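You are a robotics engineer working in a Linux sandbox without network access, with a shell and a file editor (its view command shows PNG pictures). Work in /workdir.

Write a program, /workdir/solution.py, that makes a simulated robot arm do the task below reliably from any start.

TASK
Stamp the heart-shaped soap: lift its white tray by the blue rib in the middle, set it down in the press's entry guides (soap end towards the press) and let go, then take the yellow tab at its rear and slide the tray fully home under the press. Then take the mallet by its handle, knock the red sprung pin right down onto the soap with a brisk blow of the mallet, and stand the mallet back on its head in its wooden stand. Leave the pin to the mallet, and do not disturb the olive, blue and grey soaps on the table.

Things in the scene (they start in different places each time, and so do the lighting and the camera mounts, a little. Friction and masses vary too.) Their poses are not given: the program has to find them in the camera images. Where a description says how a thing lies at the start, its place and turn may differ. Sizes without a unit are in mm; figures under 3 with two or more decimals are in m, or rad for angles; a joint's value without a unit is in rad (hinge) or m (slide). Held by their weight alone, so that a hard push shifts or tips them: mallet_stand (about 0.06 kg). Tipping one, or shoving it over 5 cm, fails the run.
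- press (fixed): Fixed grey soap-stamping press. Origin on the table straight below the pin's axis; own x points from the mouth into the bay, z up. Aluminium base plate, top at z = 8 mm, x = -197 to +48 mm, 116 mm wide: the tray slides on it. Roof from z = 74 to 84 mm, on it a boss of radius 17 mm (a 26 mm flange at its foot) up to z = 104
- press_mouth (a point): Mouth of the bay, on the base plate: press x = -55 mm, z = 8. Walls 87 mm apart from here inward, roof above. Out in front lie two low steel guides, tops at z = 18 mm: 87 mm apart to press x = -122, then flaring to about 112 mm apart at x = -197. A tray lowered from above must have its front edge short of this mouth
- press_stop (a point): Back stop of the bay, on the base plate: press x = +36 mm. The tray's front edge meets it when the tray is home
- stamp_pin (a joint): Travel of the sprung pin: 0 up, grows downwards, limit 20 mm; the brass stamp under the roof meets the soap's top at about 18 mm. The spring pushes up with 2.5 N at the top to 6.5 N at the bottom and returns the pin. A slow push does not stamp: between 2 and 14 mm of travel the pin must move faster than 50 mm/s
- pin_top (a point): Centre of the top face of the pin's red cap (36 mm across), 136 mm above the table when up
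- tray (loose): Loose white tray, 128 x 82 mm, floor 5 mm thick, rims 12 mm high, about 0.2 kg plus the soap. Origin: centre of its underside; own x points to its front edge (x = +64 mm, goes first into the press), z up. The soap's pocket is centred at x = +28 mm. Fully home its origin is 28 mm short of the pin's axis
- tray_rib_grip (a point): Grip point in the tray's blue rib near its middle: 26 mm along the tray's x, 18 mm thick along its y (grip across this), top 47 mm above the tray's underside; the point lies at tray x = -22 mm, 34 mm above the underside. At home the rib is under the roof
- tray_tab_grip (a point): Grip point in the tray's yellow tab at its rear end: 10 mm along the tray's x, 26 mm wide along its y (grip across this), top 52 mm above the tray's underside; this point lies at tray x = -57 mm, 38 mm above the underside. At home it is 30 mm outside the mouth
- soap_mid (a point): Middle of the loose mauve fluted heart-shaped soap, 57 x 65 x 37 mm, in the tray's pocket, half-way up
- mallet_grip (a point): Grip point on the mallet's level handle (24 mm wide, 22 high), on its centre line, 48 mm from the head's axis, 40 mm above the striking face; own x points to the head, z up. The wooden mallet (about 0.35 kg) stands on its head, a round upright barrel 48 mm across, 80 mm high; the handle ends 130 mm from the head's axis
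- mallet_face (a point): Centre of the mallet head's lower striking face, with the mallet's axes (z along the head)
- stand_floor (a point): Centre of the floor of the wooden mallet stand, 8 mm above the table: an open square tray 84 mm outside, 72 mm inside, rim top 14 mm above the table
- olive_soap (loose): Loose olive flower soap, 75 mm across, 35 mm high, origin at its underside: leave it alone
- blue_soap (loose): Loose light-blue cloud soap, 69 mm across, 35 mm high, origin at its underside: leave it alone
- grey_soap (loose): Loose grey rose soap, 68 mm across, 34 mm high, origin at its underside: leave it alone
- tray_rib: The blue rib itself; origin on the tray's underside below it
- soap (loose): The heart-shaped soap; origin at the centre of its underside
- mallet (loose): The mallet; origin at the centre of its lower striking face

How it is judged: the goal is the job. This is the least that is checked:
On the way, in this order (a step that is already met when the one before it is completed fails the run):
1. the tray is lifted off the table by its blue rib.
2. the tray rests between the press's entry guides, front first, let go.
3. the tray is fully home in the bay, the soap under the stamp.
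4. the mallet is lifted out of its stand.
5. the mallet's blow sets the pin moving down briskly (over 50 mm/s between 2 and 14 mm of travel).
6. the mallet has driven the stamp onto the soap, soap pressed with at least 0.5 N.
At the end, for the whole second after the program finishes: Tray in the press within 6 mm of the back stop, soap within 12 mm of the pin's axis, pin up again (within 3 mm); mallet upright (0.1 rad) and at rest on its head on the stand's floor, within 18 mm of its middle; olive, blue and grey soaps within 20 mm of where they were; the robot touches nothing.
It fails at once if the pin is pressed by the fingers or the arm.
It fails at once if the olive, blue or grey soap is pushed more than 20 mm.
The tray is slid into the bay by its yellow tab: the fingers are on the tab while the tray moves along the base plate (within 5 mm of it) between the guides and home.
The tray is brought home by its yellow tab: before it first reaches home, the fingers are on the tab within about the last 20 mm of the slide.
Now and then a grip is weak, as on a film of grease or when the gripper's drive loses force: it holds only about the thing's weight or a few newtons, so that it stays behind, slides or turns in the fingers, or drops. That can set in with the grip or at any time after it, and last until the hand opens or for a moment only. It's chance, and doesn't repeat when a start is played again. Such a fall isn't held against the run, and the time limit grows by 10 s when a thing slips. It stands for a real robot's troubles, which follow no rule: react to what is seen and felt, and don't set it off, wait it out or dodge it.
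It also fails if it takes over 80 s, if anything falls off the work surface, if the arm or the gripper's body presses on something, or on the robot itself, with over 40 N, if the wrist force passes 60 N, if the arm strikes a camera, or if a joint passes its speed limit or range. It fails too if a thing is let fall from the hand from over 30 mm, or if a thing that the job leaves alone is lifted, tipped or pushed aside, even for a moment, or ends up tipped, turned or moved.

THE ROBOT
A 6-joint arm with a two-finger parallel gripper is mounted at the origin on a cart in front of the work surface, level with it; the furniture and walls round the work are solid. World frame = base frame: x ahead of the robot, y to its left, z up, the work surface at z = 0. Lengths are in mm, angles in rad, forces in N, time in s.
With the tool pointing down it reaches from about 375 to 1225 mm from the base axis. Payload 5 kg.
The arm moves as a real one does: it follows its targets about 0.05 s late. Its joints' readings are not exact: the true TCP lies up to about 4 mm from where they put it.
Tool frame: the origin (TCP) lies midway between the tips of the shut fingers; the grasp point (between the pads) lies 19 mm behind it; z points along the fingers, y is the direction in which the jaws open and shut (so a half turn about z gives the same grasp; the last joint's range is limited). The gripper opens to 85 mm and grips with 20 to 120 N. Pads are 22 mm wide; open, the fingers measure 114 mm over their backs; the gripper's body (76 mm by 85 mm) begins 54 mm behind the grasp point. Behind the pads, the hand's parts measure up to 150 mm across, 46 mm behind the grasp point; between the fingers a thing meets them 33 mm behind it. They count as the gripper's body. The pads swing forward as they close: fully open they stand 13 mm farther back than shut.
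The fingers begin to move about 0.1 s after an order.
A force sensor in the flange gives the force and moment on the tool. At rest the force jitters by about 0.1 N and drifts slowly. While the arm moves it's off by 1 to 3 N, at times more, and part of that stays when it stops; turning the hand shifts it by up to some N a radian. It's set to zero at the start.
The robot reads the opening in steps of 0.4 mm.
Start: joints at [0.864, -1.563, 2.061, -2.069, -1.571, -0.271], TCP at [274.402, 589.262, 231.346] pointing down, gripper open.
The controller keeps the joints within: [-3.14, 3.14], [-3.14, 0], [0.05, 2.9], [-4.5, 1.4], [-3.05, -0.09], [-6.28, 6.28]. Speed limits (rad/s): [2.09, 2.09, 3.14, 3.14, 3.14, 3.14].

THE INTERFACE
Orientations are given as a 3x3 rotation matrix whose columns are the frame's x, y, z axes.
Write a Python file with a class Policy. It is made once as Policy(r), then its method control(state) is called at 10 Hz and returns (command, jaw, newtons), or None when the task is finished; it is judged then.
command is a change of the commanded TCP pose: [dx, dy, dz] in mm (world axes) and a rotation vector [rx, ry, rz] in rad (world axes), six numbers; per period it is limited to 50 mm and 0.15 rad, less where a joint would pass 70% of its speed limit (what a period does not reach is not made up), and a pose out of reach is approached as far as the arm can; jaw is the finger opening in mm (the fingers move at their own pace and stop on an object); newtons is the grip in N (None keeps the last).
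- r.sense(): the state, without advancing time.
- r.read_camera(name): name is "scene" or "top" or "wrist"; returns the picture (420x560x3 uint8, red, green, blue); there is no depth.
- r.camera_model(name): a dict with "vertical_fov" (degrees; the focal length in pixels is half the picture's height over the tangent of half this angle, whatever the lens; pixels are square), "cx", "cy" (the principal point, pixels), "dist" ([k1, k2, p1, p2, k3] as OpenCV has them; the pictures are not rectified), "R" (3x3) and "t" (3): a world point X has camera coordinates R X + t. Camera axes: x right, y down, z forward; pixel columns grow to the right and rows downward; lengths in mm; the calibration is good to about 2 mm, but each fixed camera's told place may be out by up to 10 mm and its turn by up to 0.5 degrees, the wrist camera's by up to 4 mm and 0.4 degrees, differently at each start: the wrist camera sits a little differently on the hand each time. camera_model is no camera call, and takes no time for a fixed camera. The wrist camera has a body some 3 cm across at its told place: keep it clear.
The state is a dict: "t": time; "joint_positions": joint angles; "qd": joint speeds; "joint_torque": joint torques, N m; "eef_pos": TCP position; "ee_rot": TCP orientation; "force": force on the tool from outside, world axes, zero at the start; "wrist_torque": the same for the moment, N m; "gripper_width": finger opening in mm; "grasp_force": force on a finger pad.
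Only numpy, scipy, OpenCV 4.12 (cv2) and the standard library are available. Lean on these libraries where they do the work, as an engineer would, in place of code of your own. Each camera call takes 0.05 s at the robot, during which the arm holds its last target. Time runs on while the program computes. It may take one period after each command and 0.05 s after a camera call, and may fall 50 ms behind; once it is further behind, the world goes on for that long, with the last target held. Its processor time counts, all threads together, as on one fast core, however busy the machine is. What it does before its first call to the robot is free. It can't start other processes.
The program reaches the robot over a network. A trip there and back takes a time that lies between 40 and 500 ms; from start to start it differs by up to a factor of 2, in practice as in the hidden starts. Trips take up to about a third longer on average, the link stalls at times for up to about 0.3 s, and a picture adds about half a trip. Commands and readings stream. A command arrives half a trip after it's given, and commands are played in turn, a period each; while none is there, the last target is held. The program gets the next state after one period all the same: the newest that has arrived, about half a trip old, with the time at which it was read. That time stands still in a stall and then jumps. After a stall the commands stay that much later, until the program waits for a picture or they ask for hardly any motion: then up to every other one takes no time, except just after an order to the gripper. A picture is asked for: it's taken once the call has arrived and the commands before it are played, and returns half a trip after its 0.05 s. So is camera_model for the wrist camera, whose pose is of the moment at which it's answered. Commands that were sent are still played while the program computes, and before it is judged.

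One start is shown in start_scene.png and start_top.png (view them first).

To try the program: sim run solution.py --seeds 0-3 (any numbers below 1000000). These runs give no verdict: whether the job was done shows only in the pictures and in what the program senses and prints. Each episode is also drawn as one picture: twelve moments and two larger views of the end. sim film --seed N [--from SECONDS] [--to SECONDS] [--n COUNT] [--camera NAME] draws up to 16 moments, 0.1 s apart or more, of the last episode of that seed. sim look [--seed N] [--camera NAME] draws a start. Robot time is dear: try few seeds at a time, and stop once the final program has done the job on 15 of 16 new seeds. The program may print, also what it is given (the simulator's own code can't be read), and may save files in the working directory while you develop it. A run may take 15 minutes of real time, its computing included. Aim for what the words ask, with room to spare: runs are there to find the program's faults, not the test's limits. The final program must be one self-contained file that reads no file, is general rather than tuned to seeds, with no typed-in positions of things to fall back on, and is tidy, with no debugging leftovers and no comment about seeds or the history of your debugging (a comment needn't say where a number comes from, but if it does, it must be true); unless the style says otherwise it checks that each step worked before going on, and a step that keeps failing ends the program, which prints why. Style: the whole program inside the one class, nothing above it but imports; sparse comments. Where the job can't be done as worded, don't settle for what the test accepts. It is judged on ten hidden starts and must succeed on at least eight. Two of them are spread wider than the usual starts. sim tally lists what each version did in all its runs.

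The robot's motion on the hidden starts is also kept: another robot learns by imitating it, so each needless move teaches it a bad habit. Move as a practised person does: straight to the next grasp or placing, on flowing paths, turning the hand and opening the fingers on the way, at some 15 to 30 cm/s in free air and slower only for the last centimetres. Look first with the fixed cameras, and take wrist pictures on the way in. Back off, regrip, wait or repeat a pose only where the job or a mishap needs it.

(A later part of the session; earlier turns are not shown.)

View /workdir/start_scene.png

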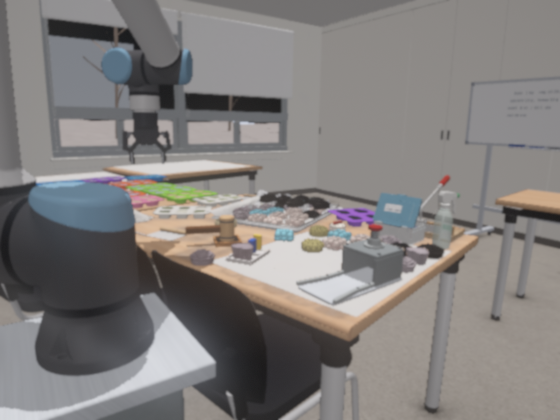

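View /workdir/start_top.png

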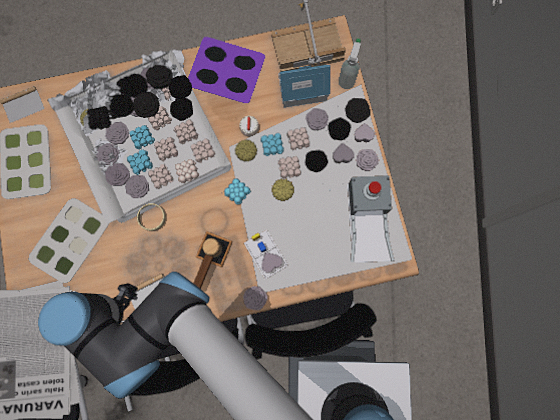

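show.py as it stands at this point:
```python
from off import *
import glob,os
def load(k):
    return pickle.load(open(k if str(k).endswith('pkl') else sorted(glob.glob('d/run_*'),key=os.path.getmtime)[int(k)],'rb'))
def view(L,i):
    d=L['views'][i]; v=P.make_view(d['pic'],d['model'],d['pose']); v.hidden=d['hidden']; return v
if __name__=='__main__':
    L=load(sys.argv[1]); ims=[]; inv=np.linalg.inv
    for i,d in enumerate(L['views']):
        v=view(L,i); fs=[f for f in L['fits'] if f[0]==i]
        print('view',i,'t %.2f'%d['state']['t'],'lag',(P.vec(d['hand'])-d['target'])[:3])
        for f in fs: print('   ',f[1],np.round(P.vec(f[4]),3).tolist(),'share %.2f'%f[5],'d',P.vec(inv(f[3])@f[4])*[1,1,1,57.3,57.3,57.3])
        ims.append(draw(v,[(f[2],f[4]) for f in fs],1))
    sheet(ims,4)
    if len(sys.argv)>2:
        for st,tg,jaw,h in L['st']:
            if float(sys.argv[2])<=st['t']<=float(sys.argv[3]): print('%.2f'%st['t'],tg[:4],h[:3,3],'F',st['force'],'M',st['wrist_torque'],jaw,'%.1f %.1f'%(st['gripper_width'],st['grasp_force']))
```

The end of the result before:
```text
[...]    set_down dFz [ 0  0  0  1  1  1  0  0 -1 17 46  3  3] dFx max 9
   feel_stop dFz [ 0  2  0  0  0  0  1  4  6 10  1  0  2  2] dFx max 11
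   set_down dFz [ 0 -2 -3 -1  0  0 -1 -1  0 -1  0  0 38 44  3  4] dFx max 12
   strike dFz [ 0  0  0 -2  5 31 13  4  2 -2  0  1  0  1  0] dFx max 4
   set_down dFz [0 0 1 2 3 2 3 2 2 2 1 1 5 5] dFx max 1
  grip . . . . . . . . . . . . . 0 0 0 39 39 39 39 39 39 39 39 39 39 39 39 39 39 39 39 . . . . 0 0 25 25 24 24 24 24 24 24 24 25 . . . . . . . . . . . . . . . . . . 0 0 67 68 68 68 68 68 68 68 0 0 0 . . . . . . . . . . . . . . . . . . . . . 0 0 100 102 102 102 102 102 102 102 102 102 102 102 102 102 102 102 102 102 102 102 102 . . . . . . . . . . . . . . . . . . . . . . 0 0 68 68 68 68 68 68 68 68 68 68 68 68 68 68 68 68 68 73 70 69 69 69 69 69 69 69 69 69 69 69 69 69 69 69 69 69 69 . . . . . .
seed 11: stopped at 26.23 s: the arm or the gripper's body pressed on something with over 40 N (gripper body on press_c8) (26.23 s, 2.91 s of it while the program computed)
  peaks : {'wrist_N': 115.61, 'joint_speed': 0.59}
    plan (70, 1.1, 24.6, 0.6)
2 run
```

```bash
cd /workdir; python3 show.py -1 | head -40; sim film --seed 11 --from 16 --to 26.2 --n 12 --camera top
```

View /workdir/m.png

```text
view 0 t 0.15 lag [-0. -0.  0.]
    tray_model [548.079, 314.357, 0.0, -0.012, 0.0, 0.0] share 0.87 d [1.14 0.32 0.   0.86 0.   0.  ]
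    press_model [610.078, -7.72, 0.0, 0.053, 0.0, 0.0] share 0.80 d [-2.   -1.99  0.   -0.46  0.    0.  ]
view 1 t 0.54 lag [0. 0. 0.]
    ? [271.586, 587.865, 249.717, 1.136, -0.0, 0.001] share 0.94 d [ 0.55 -0.04  0.37  0.08 -0.01  0.07]
view 2 t 2.70 lag [ 0.11 -0.19 -0.12]
    tray_model [544.484, 309.18, -5.12, -0.024, 0.0, 0.0] share 0.85 d [-0.96 -0.08 -5.12 -0.71  0.    0.  ]
view 3 t 6.81 lag [-0.37  0.13 -0.4 ]
    tray_model [461.748, 7.82, 46.764, 0.053, 0.031, -0.004] share 0.73 d [ 1.05  0.16  0.63  0.   -1.74 -0.27]
    press_model [611.031, -9.44, -5.12, 0.065, 0.0, 0.0] share 0.89 d [ 0.73 -0.67  0.   -0.38  0.    0.  ]
    press_marks [611.039, -9.378, -5.12, 0.064, 0.0, 0.0] share 0.94 d [ 0.01  0.06  0.   -0.07  0.    0.  ]
view 4 t 8.96 lag [-0.23  0.03 -0.08]
    press_model [613.961, -7.144, -5.12, 0.068, 0.0, 0.0] share 0.51 d [2.06 1.04 0.   0.27 0.   0.  ]
    press_marks [612.292, -7.597, -5.12, 0.068, 0.0, 0.0] share 0.47 d [-1.7  -0.34  0.   -0.01  0.    0.  ]
    tray_model [477.444, -18.49, 5.1, 0.063, 0.0, 0.0] share 0.83 d [ 1.1  -0.59  2.22 -0.07  0.    0.  ]
view 5 t 9.30 lag [-0. -0.  0.]
    mallet_model [258.999, 458.754, 8.0, -3.138, 0.0, 0.0] share 0.66 d [-0.15  1.74  0.    0.82  0.    0.  ]
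    mallet_model [413.081, 460.194, 8.0, 0.015, 0.0, 0.0] share 0.90 d [0.21 1.39 0.   1.46 0.   0.  ]
view 6 t 11.11 lag [-0.09  0.07 -0.13]
    press_model [610.804, -8.31, -5.12, 0.065, 0.0, 0.0] share 0.47 d [-0.16  0.28  0.   -0.36  0.    0.  ]
    press_marks [611.126, -8.736, -5.12, 0.065, 0.0, 0.0] share 0.35 d [ 0.29 -0.45  0.   -0.01  0.    0.  ]
    ? [578.698, -11.272, 3.379, 0.064, 0.0, 0.0] share 0.92 d [-0.    0.08  0.   -0.    0.   -0.  ]
view 7 t 14.94 lag [-0.04  0.2   0.02]
    mallet_model [408.973, 458.033, 4.024, 0.006, 0.0, 0.0] share 0.94 d [-0.47  0.45  1.14 -0.51  0.    0.  ]
    stand_model [403.978, 456.892, -5.12, -0.073, 0.0, 0.0] share 0.78 d [-1.93 -1.24  0.   -0.77  0.    0.  ]
view 8 t 18.59 lag [ 0.42 -0.63  0.07]
    mallet_model [257.019, 223.0, 8.0, -3.03, 0.0, 0.0] share 0.52 d [-0.56 -2.63  0.   -0.4   0.    0.  ]
    fallen_model [261.034, 261.894, 24.153, -3.03, -0.08, -1.571] share 0.72 d [-0.59 -0.05  2.51 -0.   -1.9   0.15]
    mallet_model [408.286, 241.154, 8.0, 0.132, 0.0, 0.0] share 0.64 d [ 1.87 -2.4   0.   -1.55  0.    0.  ]
    fallen_model [404.406, 278.792, 24.153, 0.127, -0.08, 1.571] share 0.95 d [ 0.56 -0.05  2.74  0.   -1.81 -0.15]
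view 9 t 19.95 lag [-0.22  0.   -0.18]
    fallen_model [401.923, 277.328, 18.07, 0.129, -0.08, 1.571] share 0.92 d [-1.07 -0.88 -0.97  0.    0.11  0.01]
    stand_model [389.063, 441.808, -5.12, -0.124, 0.0, 0.0] share 0.00 d [ 0. -0.  0. -0.  0.  0.]
view 10 t 31.62 lag [-0.13 -0.02 -0.  ]
    mallet_model [405.658, 465.151, 4.13, 0.033, 0.0, 0.0] share 0.92 d [-0.86 -1.35  1.25 -0.7   0.    0.  ]
    stand_model [405.531, 456.049, -5.12, -0.09, 0.0, 0.0] share 0.78 d [-1.33 -1.03  0.    1.99  0.    0.  ]
view 11 t 36.04 lag [-0.15 -0.17 -0.33]
    mallet_model [610.93, -9.799, 166.881, 0.005, 0.007, 0.001] share 0.82 d [-0.93 -0.24 -0.13 -0.03  0.38  0.02]
view 12 t 39.95 lag [-0.41 -0.29 -0.6 ]
    mallet_model [406.099, 455.831, 55.173, 0.008, -0.018, 0.003] share 0.80 d [-0.12  0.1   1.49  0.13  0.62  0.2 ]
picture: /workdir/pics/part_0_11.png
```

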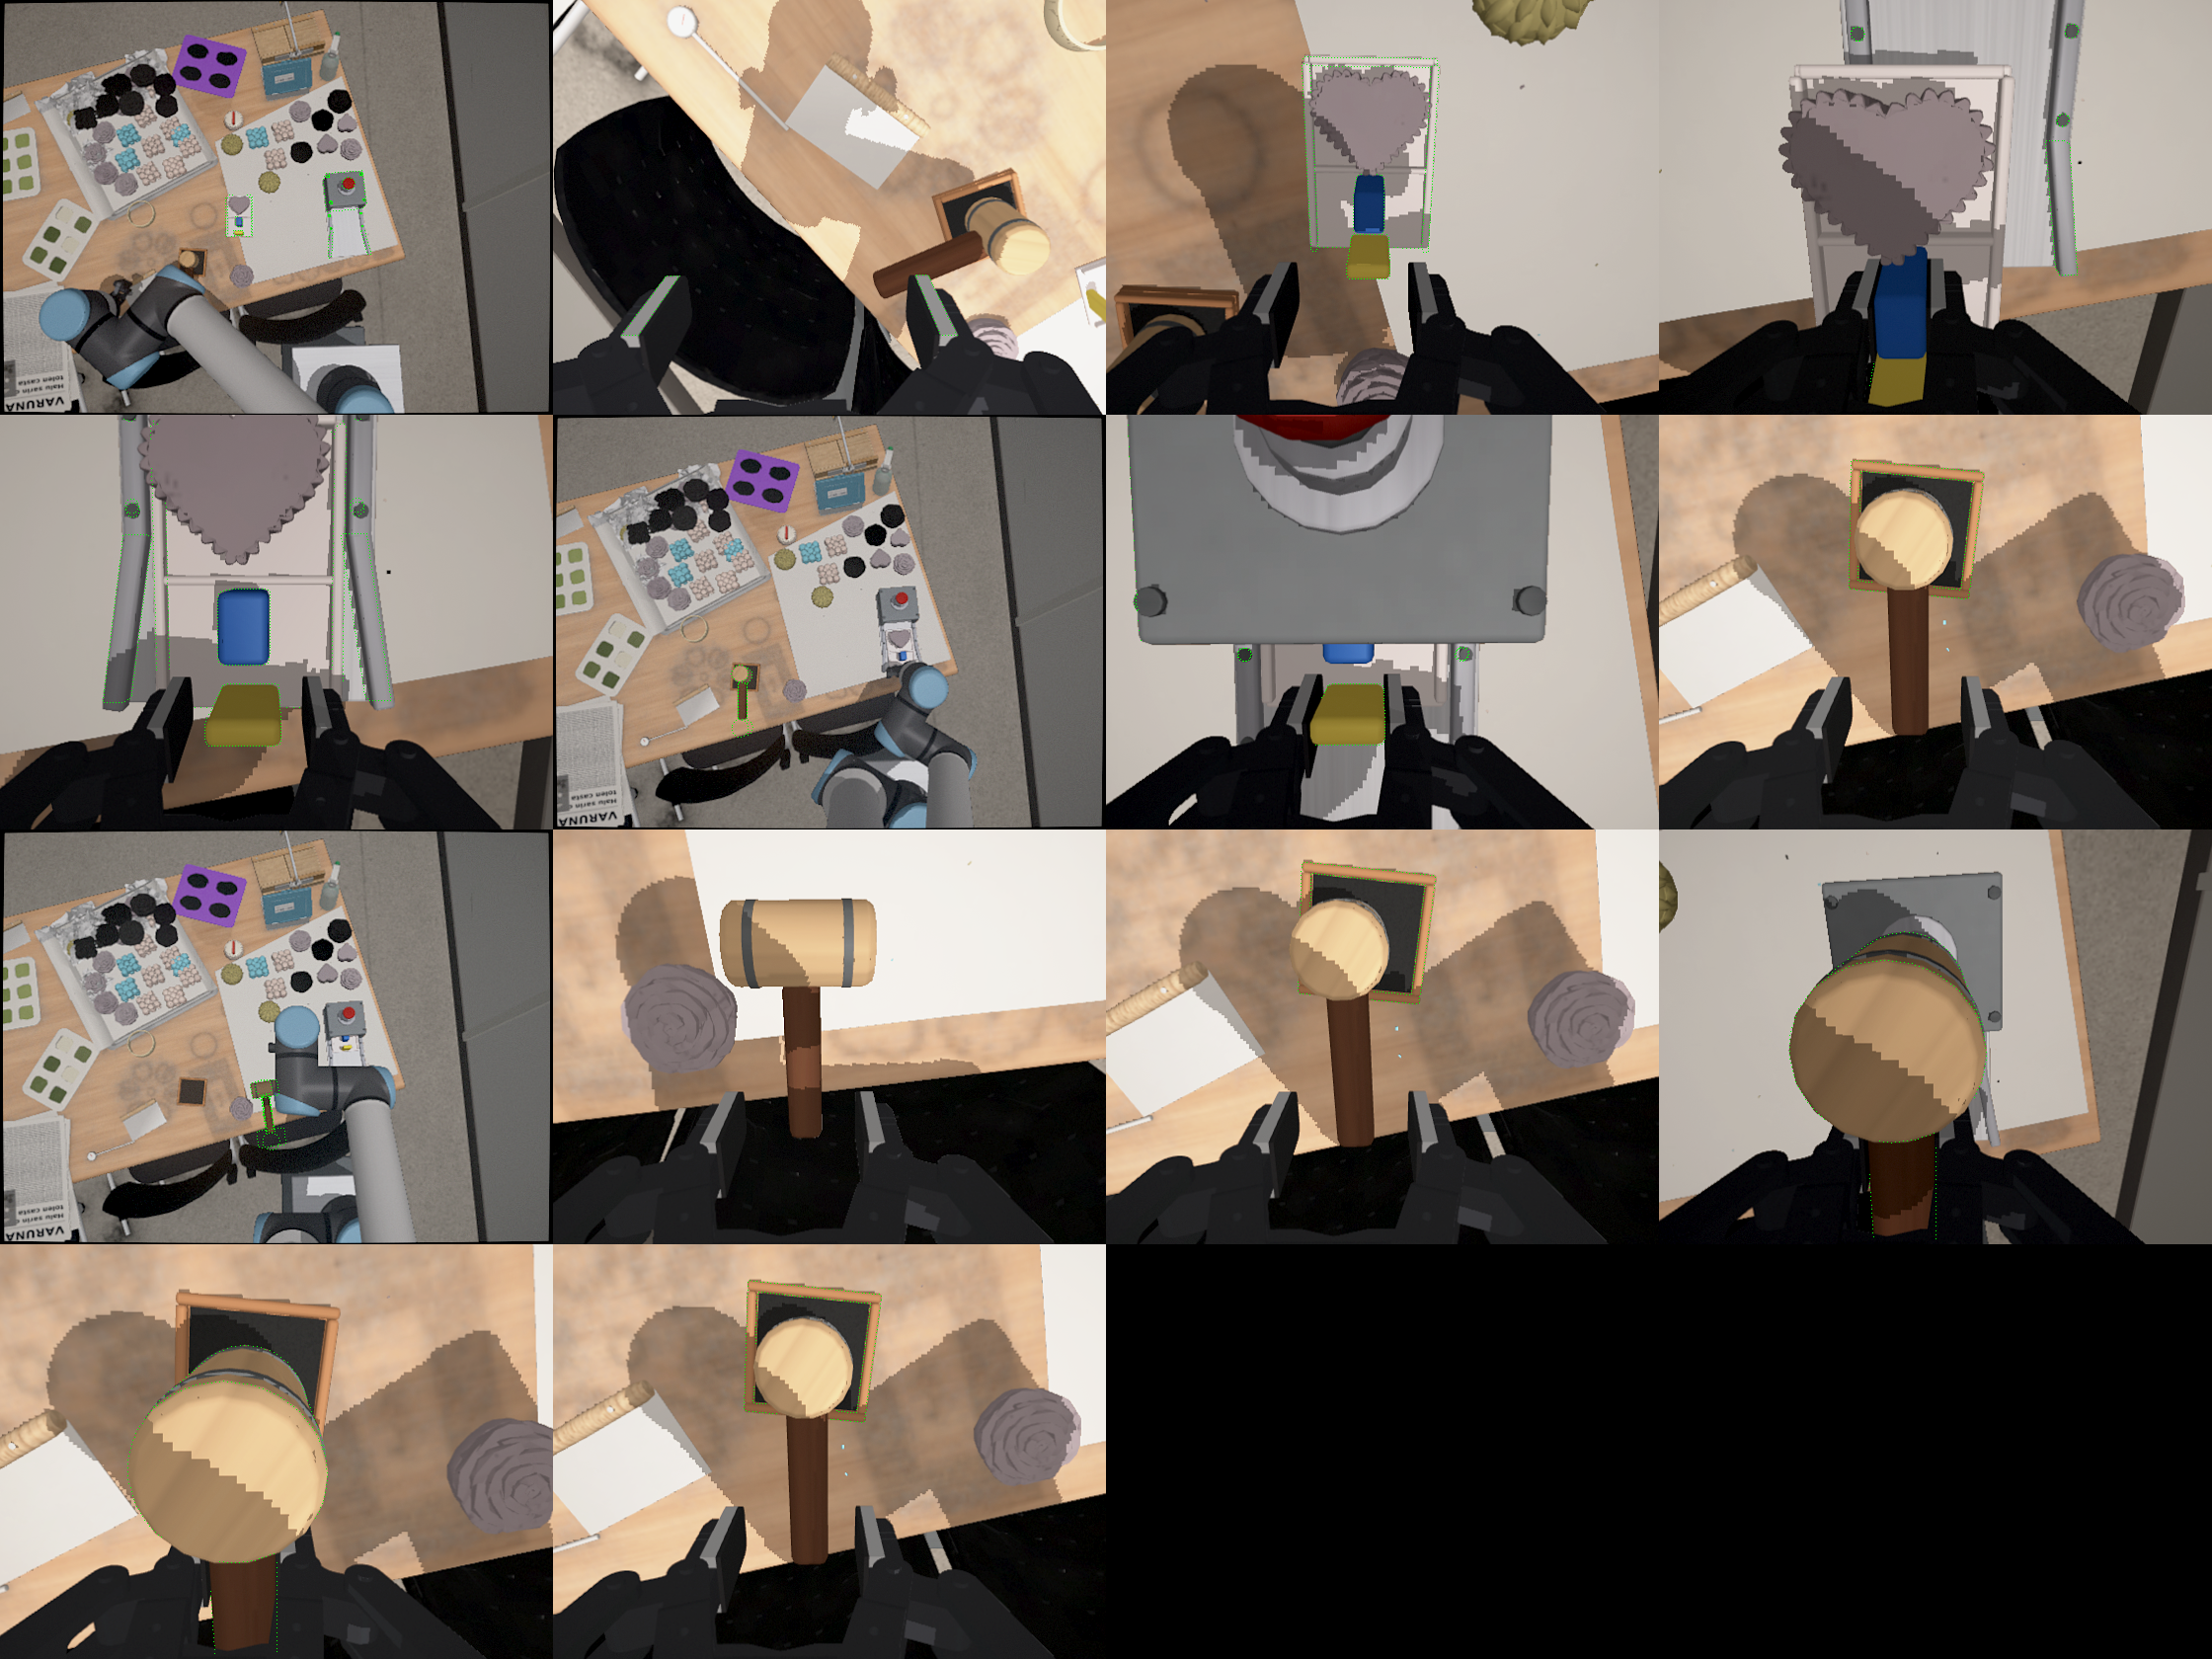

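View /workdir/pics/part_0_11.png

```bash
cd /workdir; cat > t4.py <<'E'
from show import *
inv=np.linalg.inv
for k in sorted(glob.glob('d/run_*')):
    L=load(k); f=[f for f in L['fits'] if f[0]==1][0]; print(k,'cal',P.vec(inv(L['views'][1]['hand'])@f[4])[:3], L['views'][1]['model']['vertical_fov'],L['views'][1]['model']['dist'][0])
    seen=set()
    for i,n,m,T0,T,s in L['fits']:
        if L['views'][i]['pose'][2,3]>600 or (i,n) in seen or n not in('tray_model','press_marks','mallet_model','stand_model') or s<.3: continue
        seen.add((i,n)); v=view(L,i); d=L['views'][i]
        out=[]
        mods={'tray_model':[P.tray_model,[(c,q if j in(1,2) else None) for j,(c,q) in enumerate(P.tray_model)],[(c,None if j in(1,2) else q) for j,(c,q) in enumerate(P.tray_model)]],'press_marks':[P.press_marks],'mallet_model':[P.mallet_model],'stand_model':[P.stand_model]}[n]
        if n!='press_marks' and n!='stand_model':
            h=v.hidden; v.hidden=h*0; v.hidden[310:]=h[310:]
        if n=='press_marks' and d['state']['gripper_width']>20 : v.hidden=v.hidden*0; v.hidden[290:]=1
        for mm in mods:
            T2,s2=P.fit(v,mm,T,[5,5,20,.05,0,0],(6,4,3,2))
            held=d['state']['grasp_force']>5 and n in('tray_model','mallet_model')
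            z=T2[2,3]-(8 if n=='mallet_model' else 0)
            if held: z=T2[2,3]-d['hand'][2,3]+(35 if n[0]=='t' else 40)
            out.append('%5.1f (%.2f)'%(z,s2))
        print('   ',i,n,'held' if held else '','camz %.0f'%d['pose'][2,3],*out)
E
python3 t4.py
```

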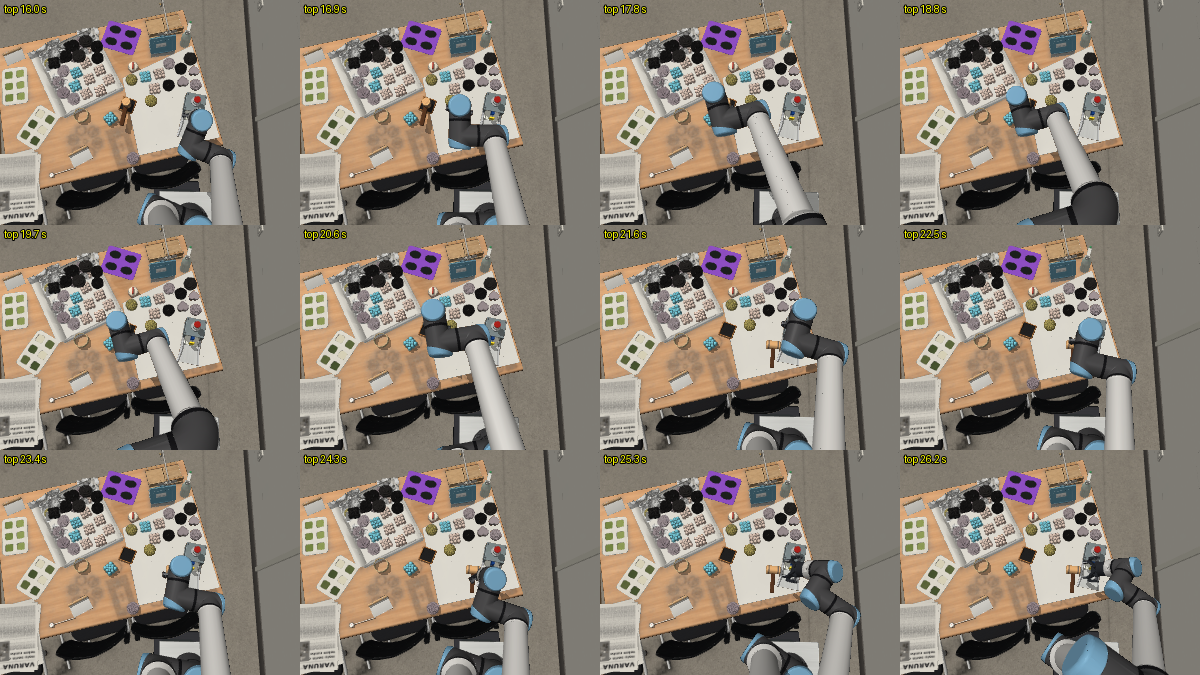

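```text
d/run_a_217281280.pkl cal [-2.1  -1.87  2.64] 56.60913400760213 -0.008075023671812117
    2 tray_model  camz 246  -3.3 (0.88)  -6.7 (0.97)  -2.8 (0.90)
    4 tray_model held camz 287  -0.2 (0.71)  -2.3 (1.00)  -0.1 (0.70)
    4 press_marks  camz 287  -6.1 (0.89)
    6 tray_model  camz 182   6.8 (0.60)   2.4 (0.80)   7.6 (0.69)
    6 press_marks  camz 182  -3.1 (0.91)
    9 mallet_model  camz 265  -4.3 (0.91)
    11 mallet_model held camz 328  -0.6 (0.70)
    12 mallet_model held camz 195  -0.1 (0.77)
    13 mallet_model  camz 256  -3.0 (0.92)
d/run_b_217701498.pkl cal [-2.98 -0.94  1.94] 56.60913400760213 -0.008075023671812117
    2 tray_model  camz 246  -4.7 (0.89)  -7.7 (0.95)  -4.8 (0.91)
    3 tray_model held camz 201  -3.2 (0.80)  -3.5 (1.00)  -3.3 (0.77)
    3 press_marks  camz 201  -5.8 (0.97)
    4 press_marks  camz 181  -3.7 (1.00)
    4 tray_model  camz 181   3.3 (0.76)   2.3 (0.90)   3.5 (0.70)
    6 press_marks  camz 182  -3.6 (0.77)
    7 press_marks  camz 182  -3.6 (0.67)
    8 mallet_model  camz 265  -5.4 (0.94)
    8 stand_model  camz 265  -4.9 (0.87)
    9 mallet_model held camz 327  -4.8 (0.55)
    10 mallet_model held camz 214   0.6 (0.85)
    11 mallet_model  camz 265  -4.4 (0.92)
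    11 stand_model  camz 265  -4.0 (0.84)
d/run_c_9044.pkl cal [-0.86  1.02  2.22] 56.60913400760213 -0.008075023671812117
    2 tray_model  camz 246  -4.9 (0.89)  -8.5 (0.96)  -4.7 (0.90)
    3 tray_model held camz 201   0.8 (0.86)  -2.8 (1.00)   0.6 (0.87)
    3 press_marks  camz 201  -4.6 (0.94)
    4 press_marks  camz 181  -2.0 (1.00)
    4 tray_model  camz 181   2.4 (0.76)   3.9 (0.90)   2.3 (0.71)
    6 press_marks  camz 181  -2.4 (0.82)
    7 mallet_model  camz 265  -4.3 (0.96)
    7 stand_model  camz 265  -4.3 (0.88)
    11 mallet_model  camz 265  -5.0 (0.94)
    11 stand_model  camz 265  -4.7 (0.91)
    12 mallet_model held camz 329   0.8 (0.81)
    13 mallet_model held camz 213   1.0 (0.78)
    14 mallet_model  camz 265  -3.3 (0.91)
    14 stand_model  camz 265  -2.9 (0.85)
d/run_d_218149.pkl cal [-2.45  1.96 -0.63] 56.60913400760213 -0.008075023671812117
    2 tray_model  camz 249  -5.3 (0.84)  -7.0 (0.96)  -5.0 (0.82)
    3 tray_model held camz 203   2.6 (0.69)  -4.9 (0.97)   2.6 (0.72)
    3 press_marks  camz 203  -4.6 (0.86)
    4 press_marks  camz 183  -2.3 (0.93)
    4 tray_model  camz 183   5.2 (0.76)   3.8 (0.90)   5.4 (0.78)
    6 press_marks  camz 184  -2.3 (0.73)
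    7 mallet_model  camz 267  -4.6 (0.95)
    7 stand_model  camz 267  -4.5 (0.80)
    10 mallet_model  camz 267  -4.2 (0.94)
    10 stand_model  camz 267  -4.0 (0.83)
    11 mallet_model held camz 329   1.4 (0.81)
    12 mallet_model held camz 216   2.9 (0.78)
    13 mallet_model  camz 267  -2.9 (0.92)
    13 stand_model  camz 267  -3.5 (0.81)
```

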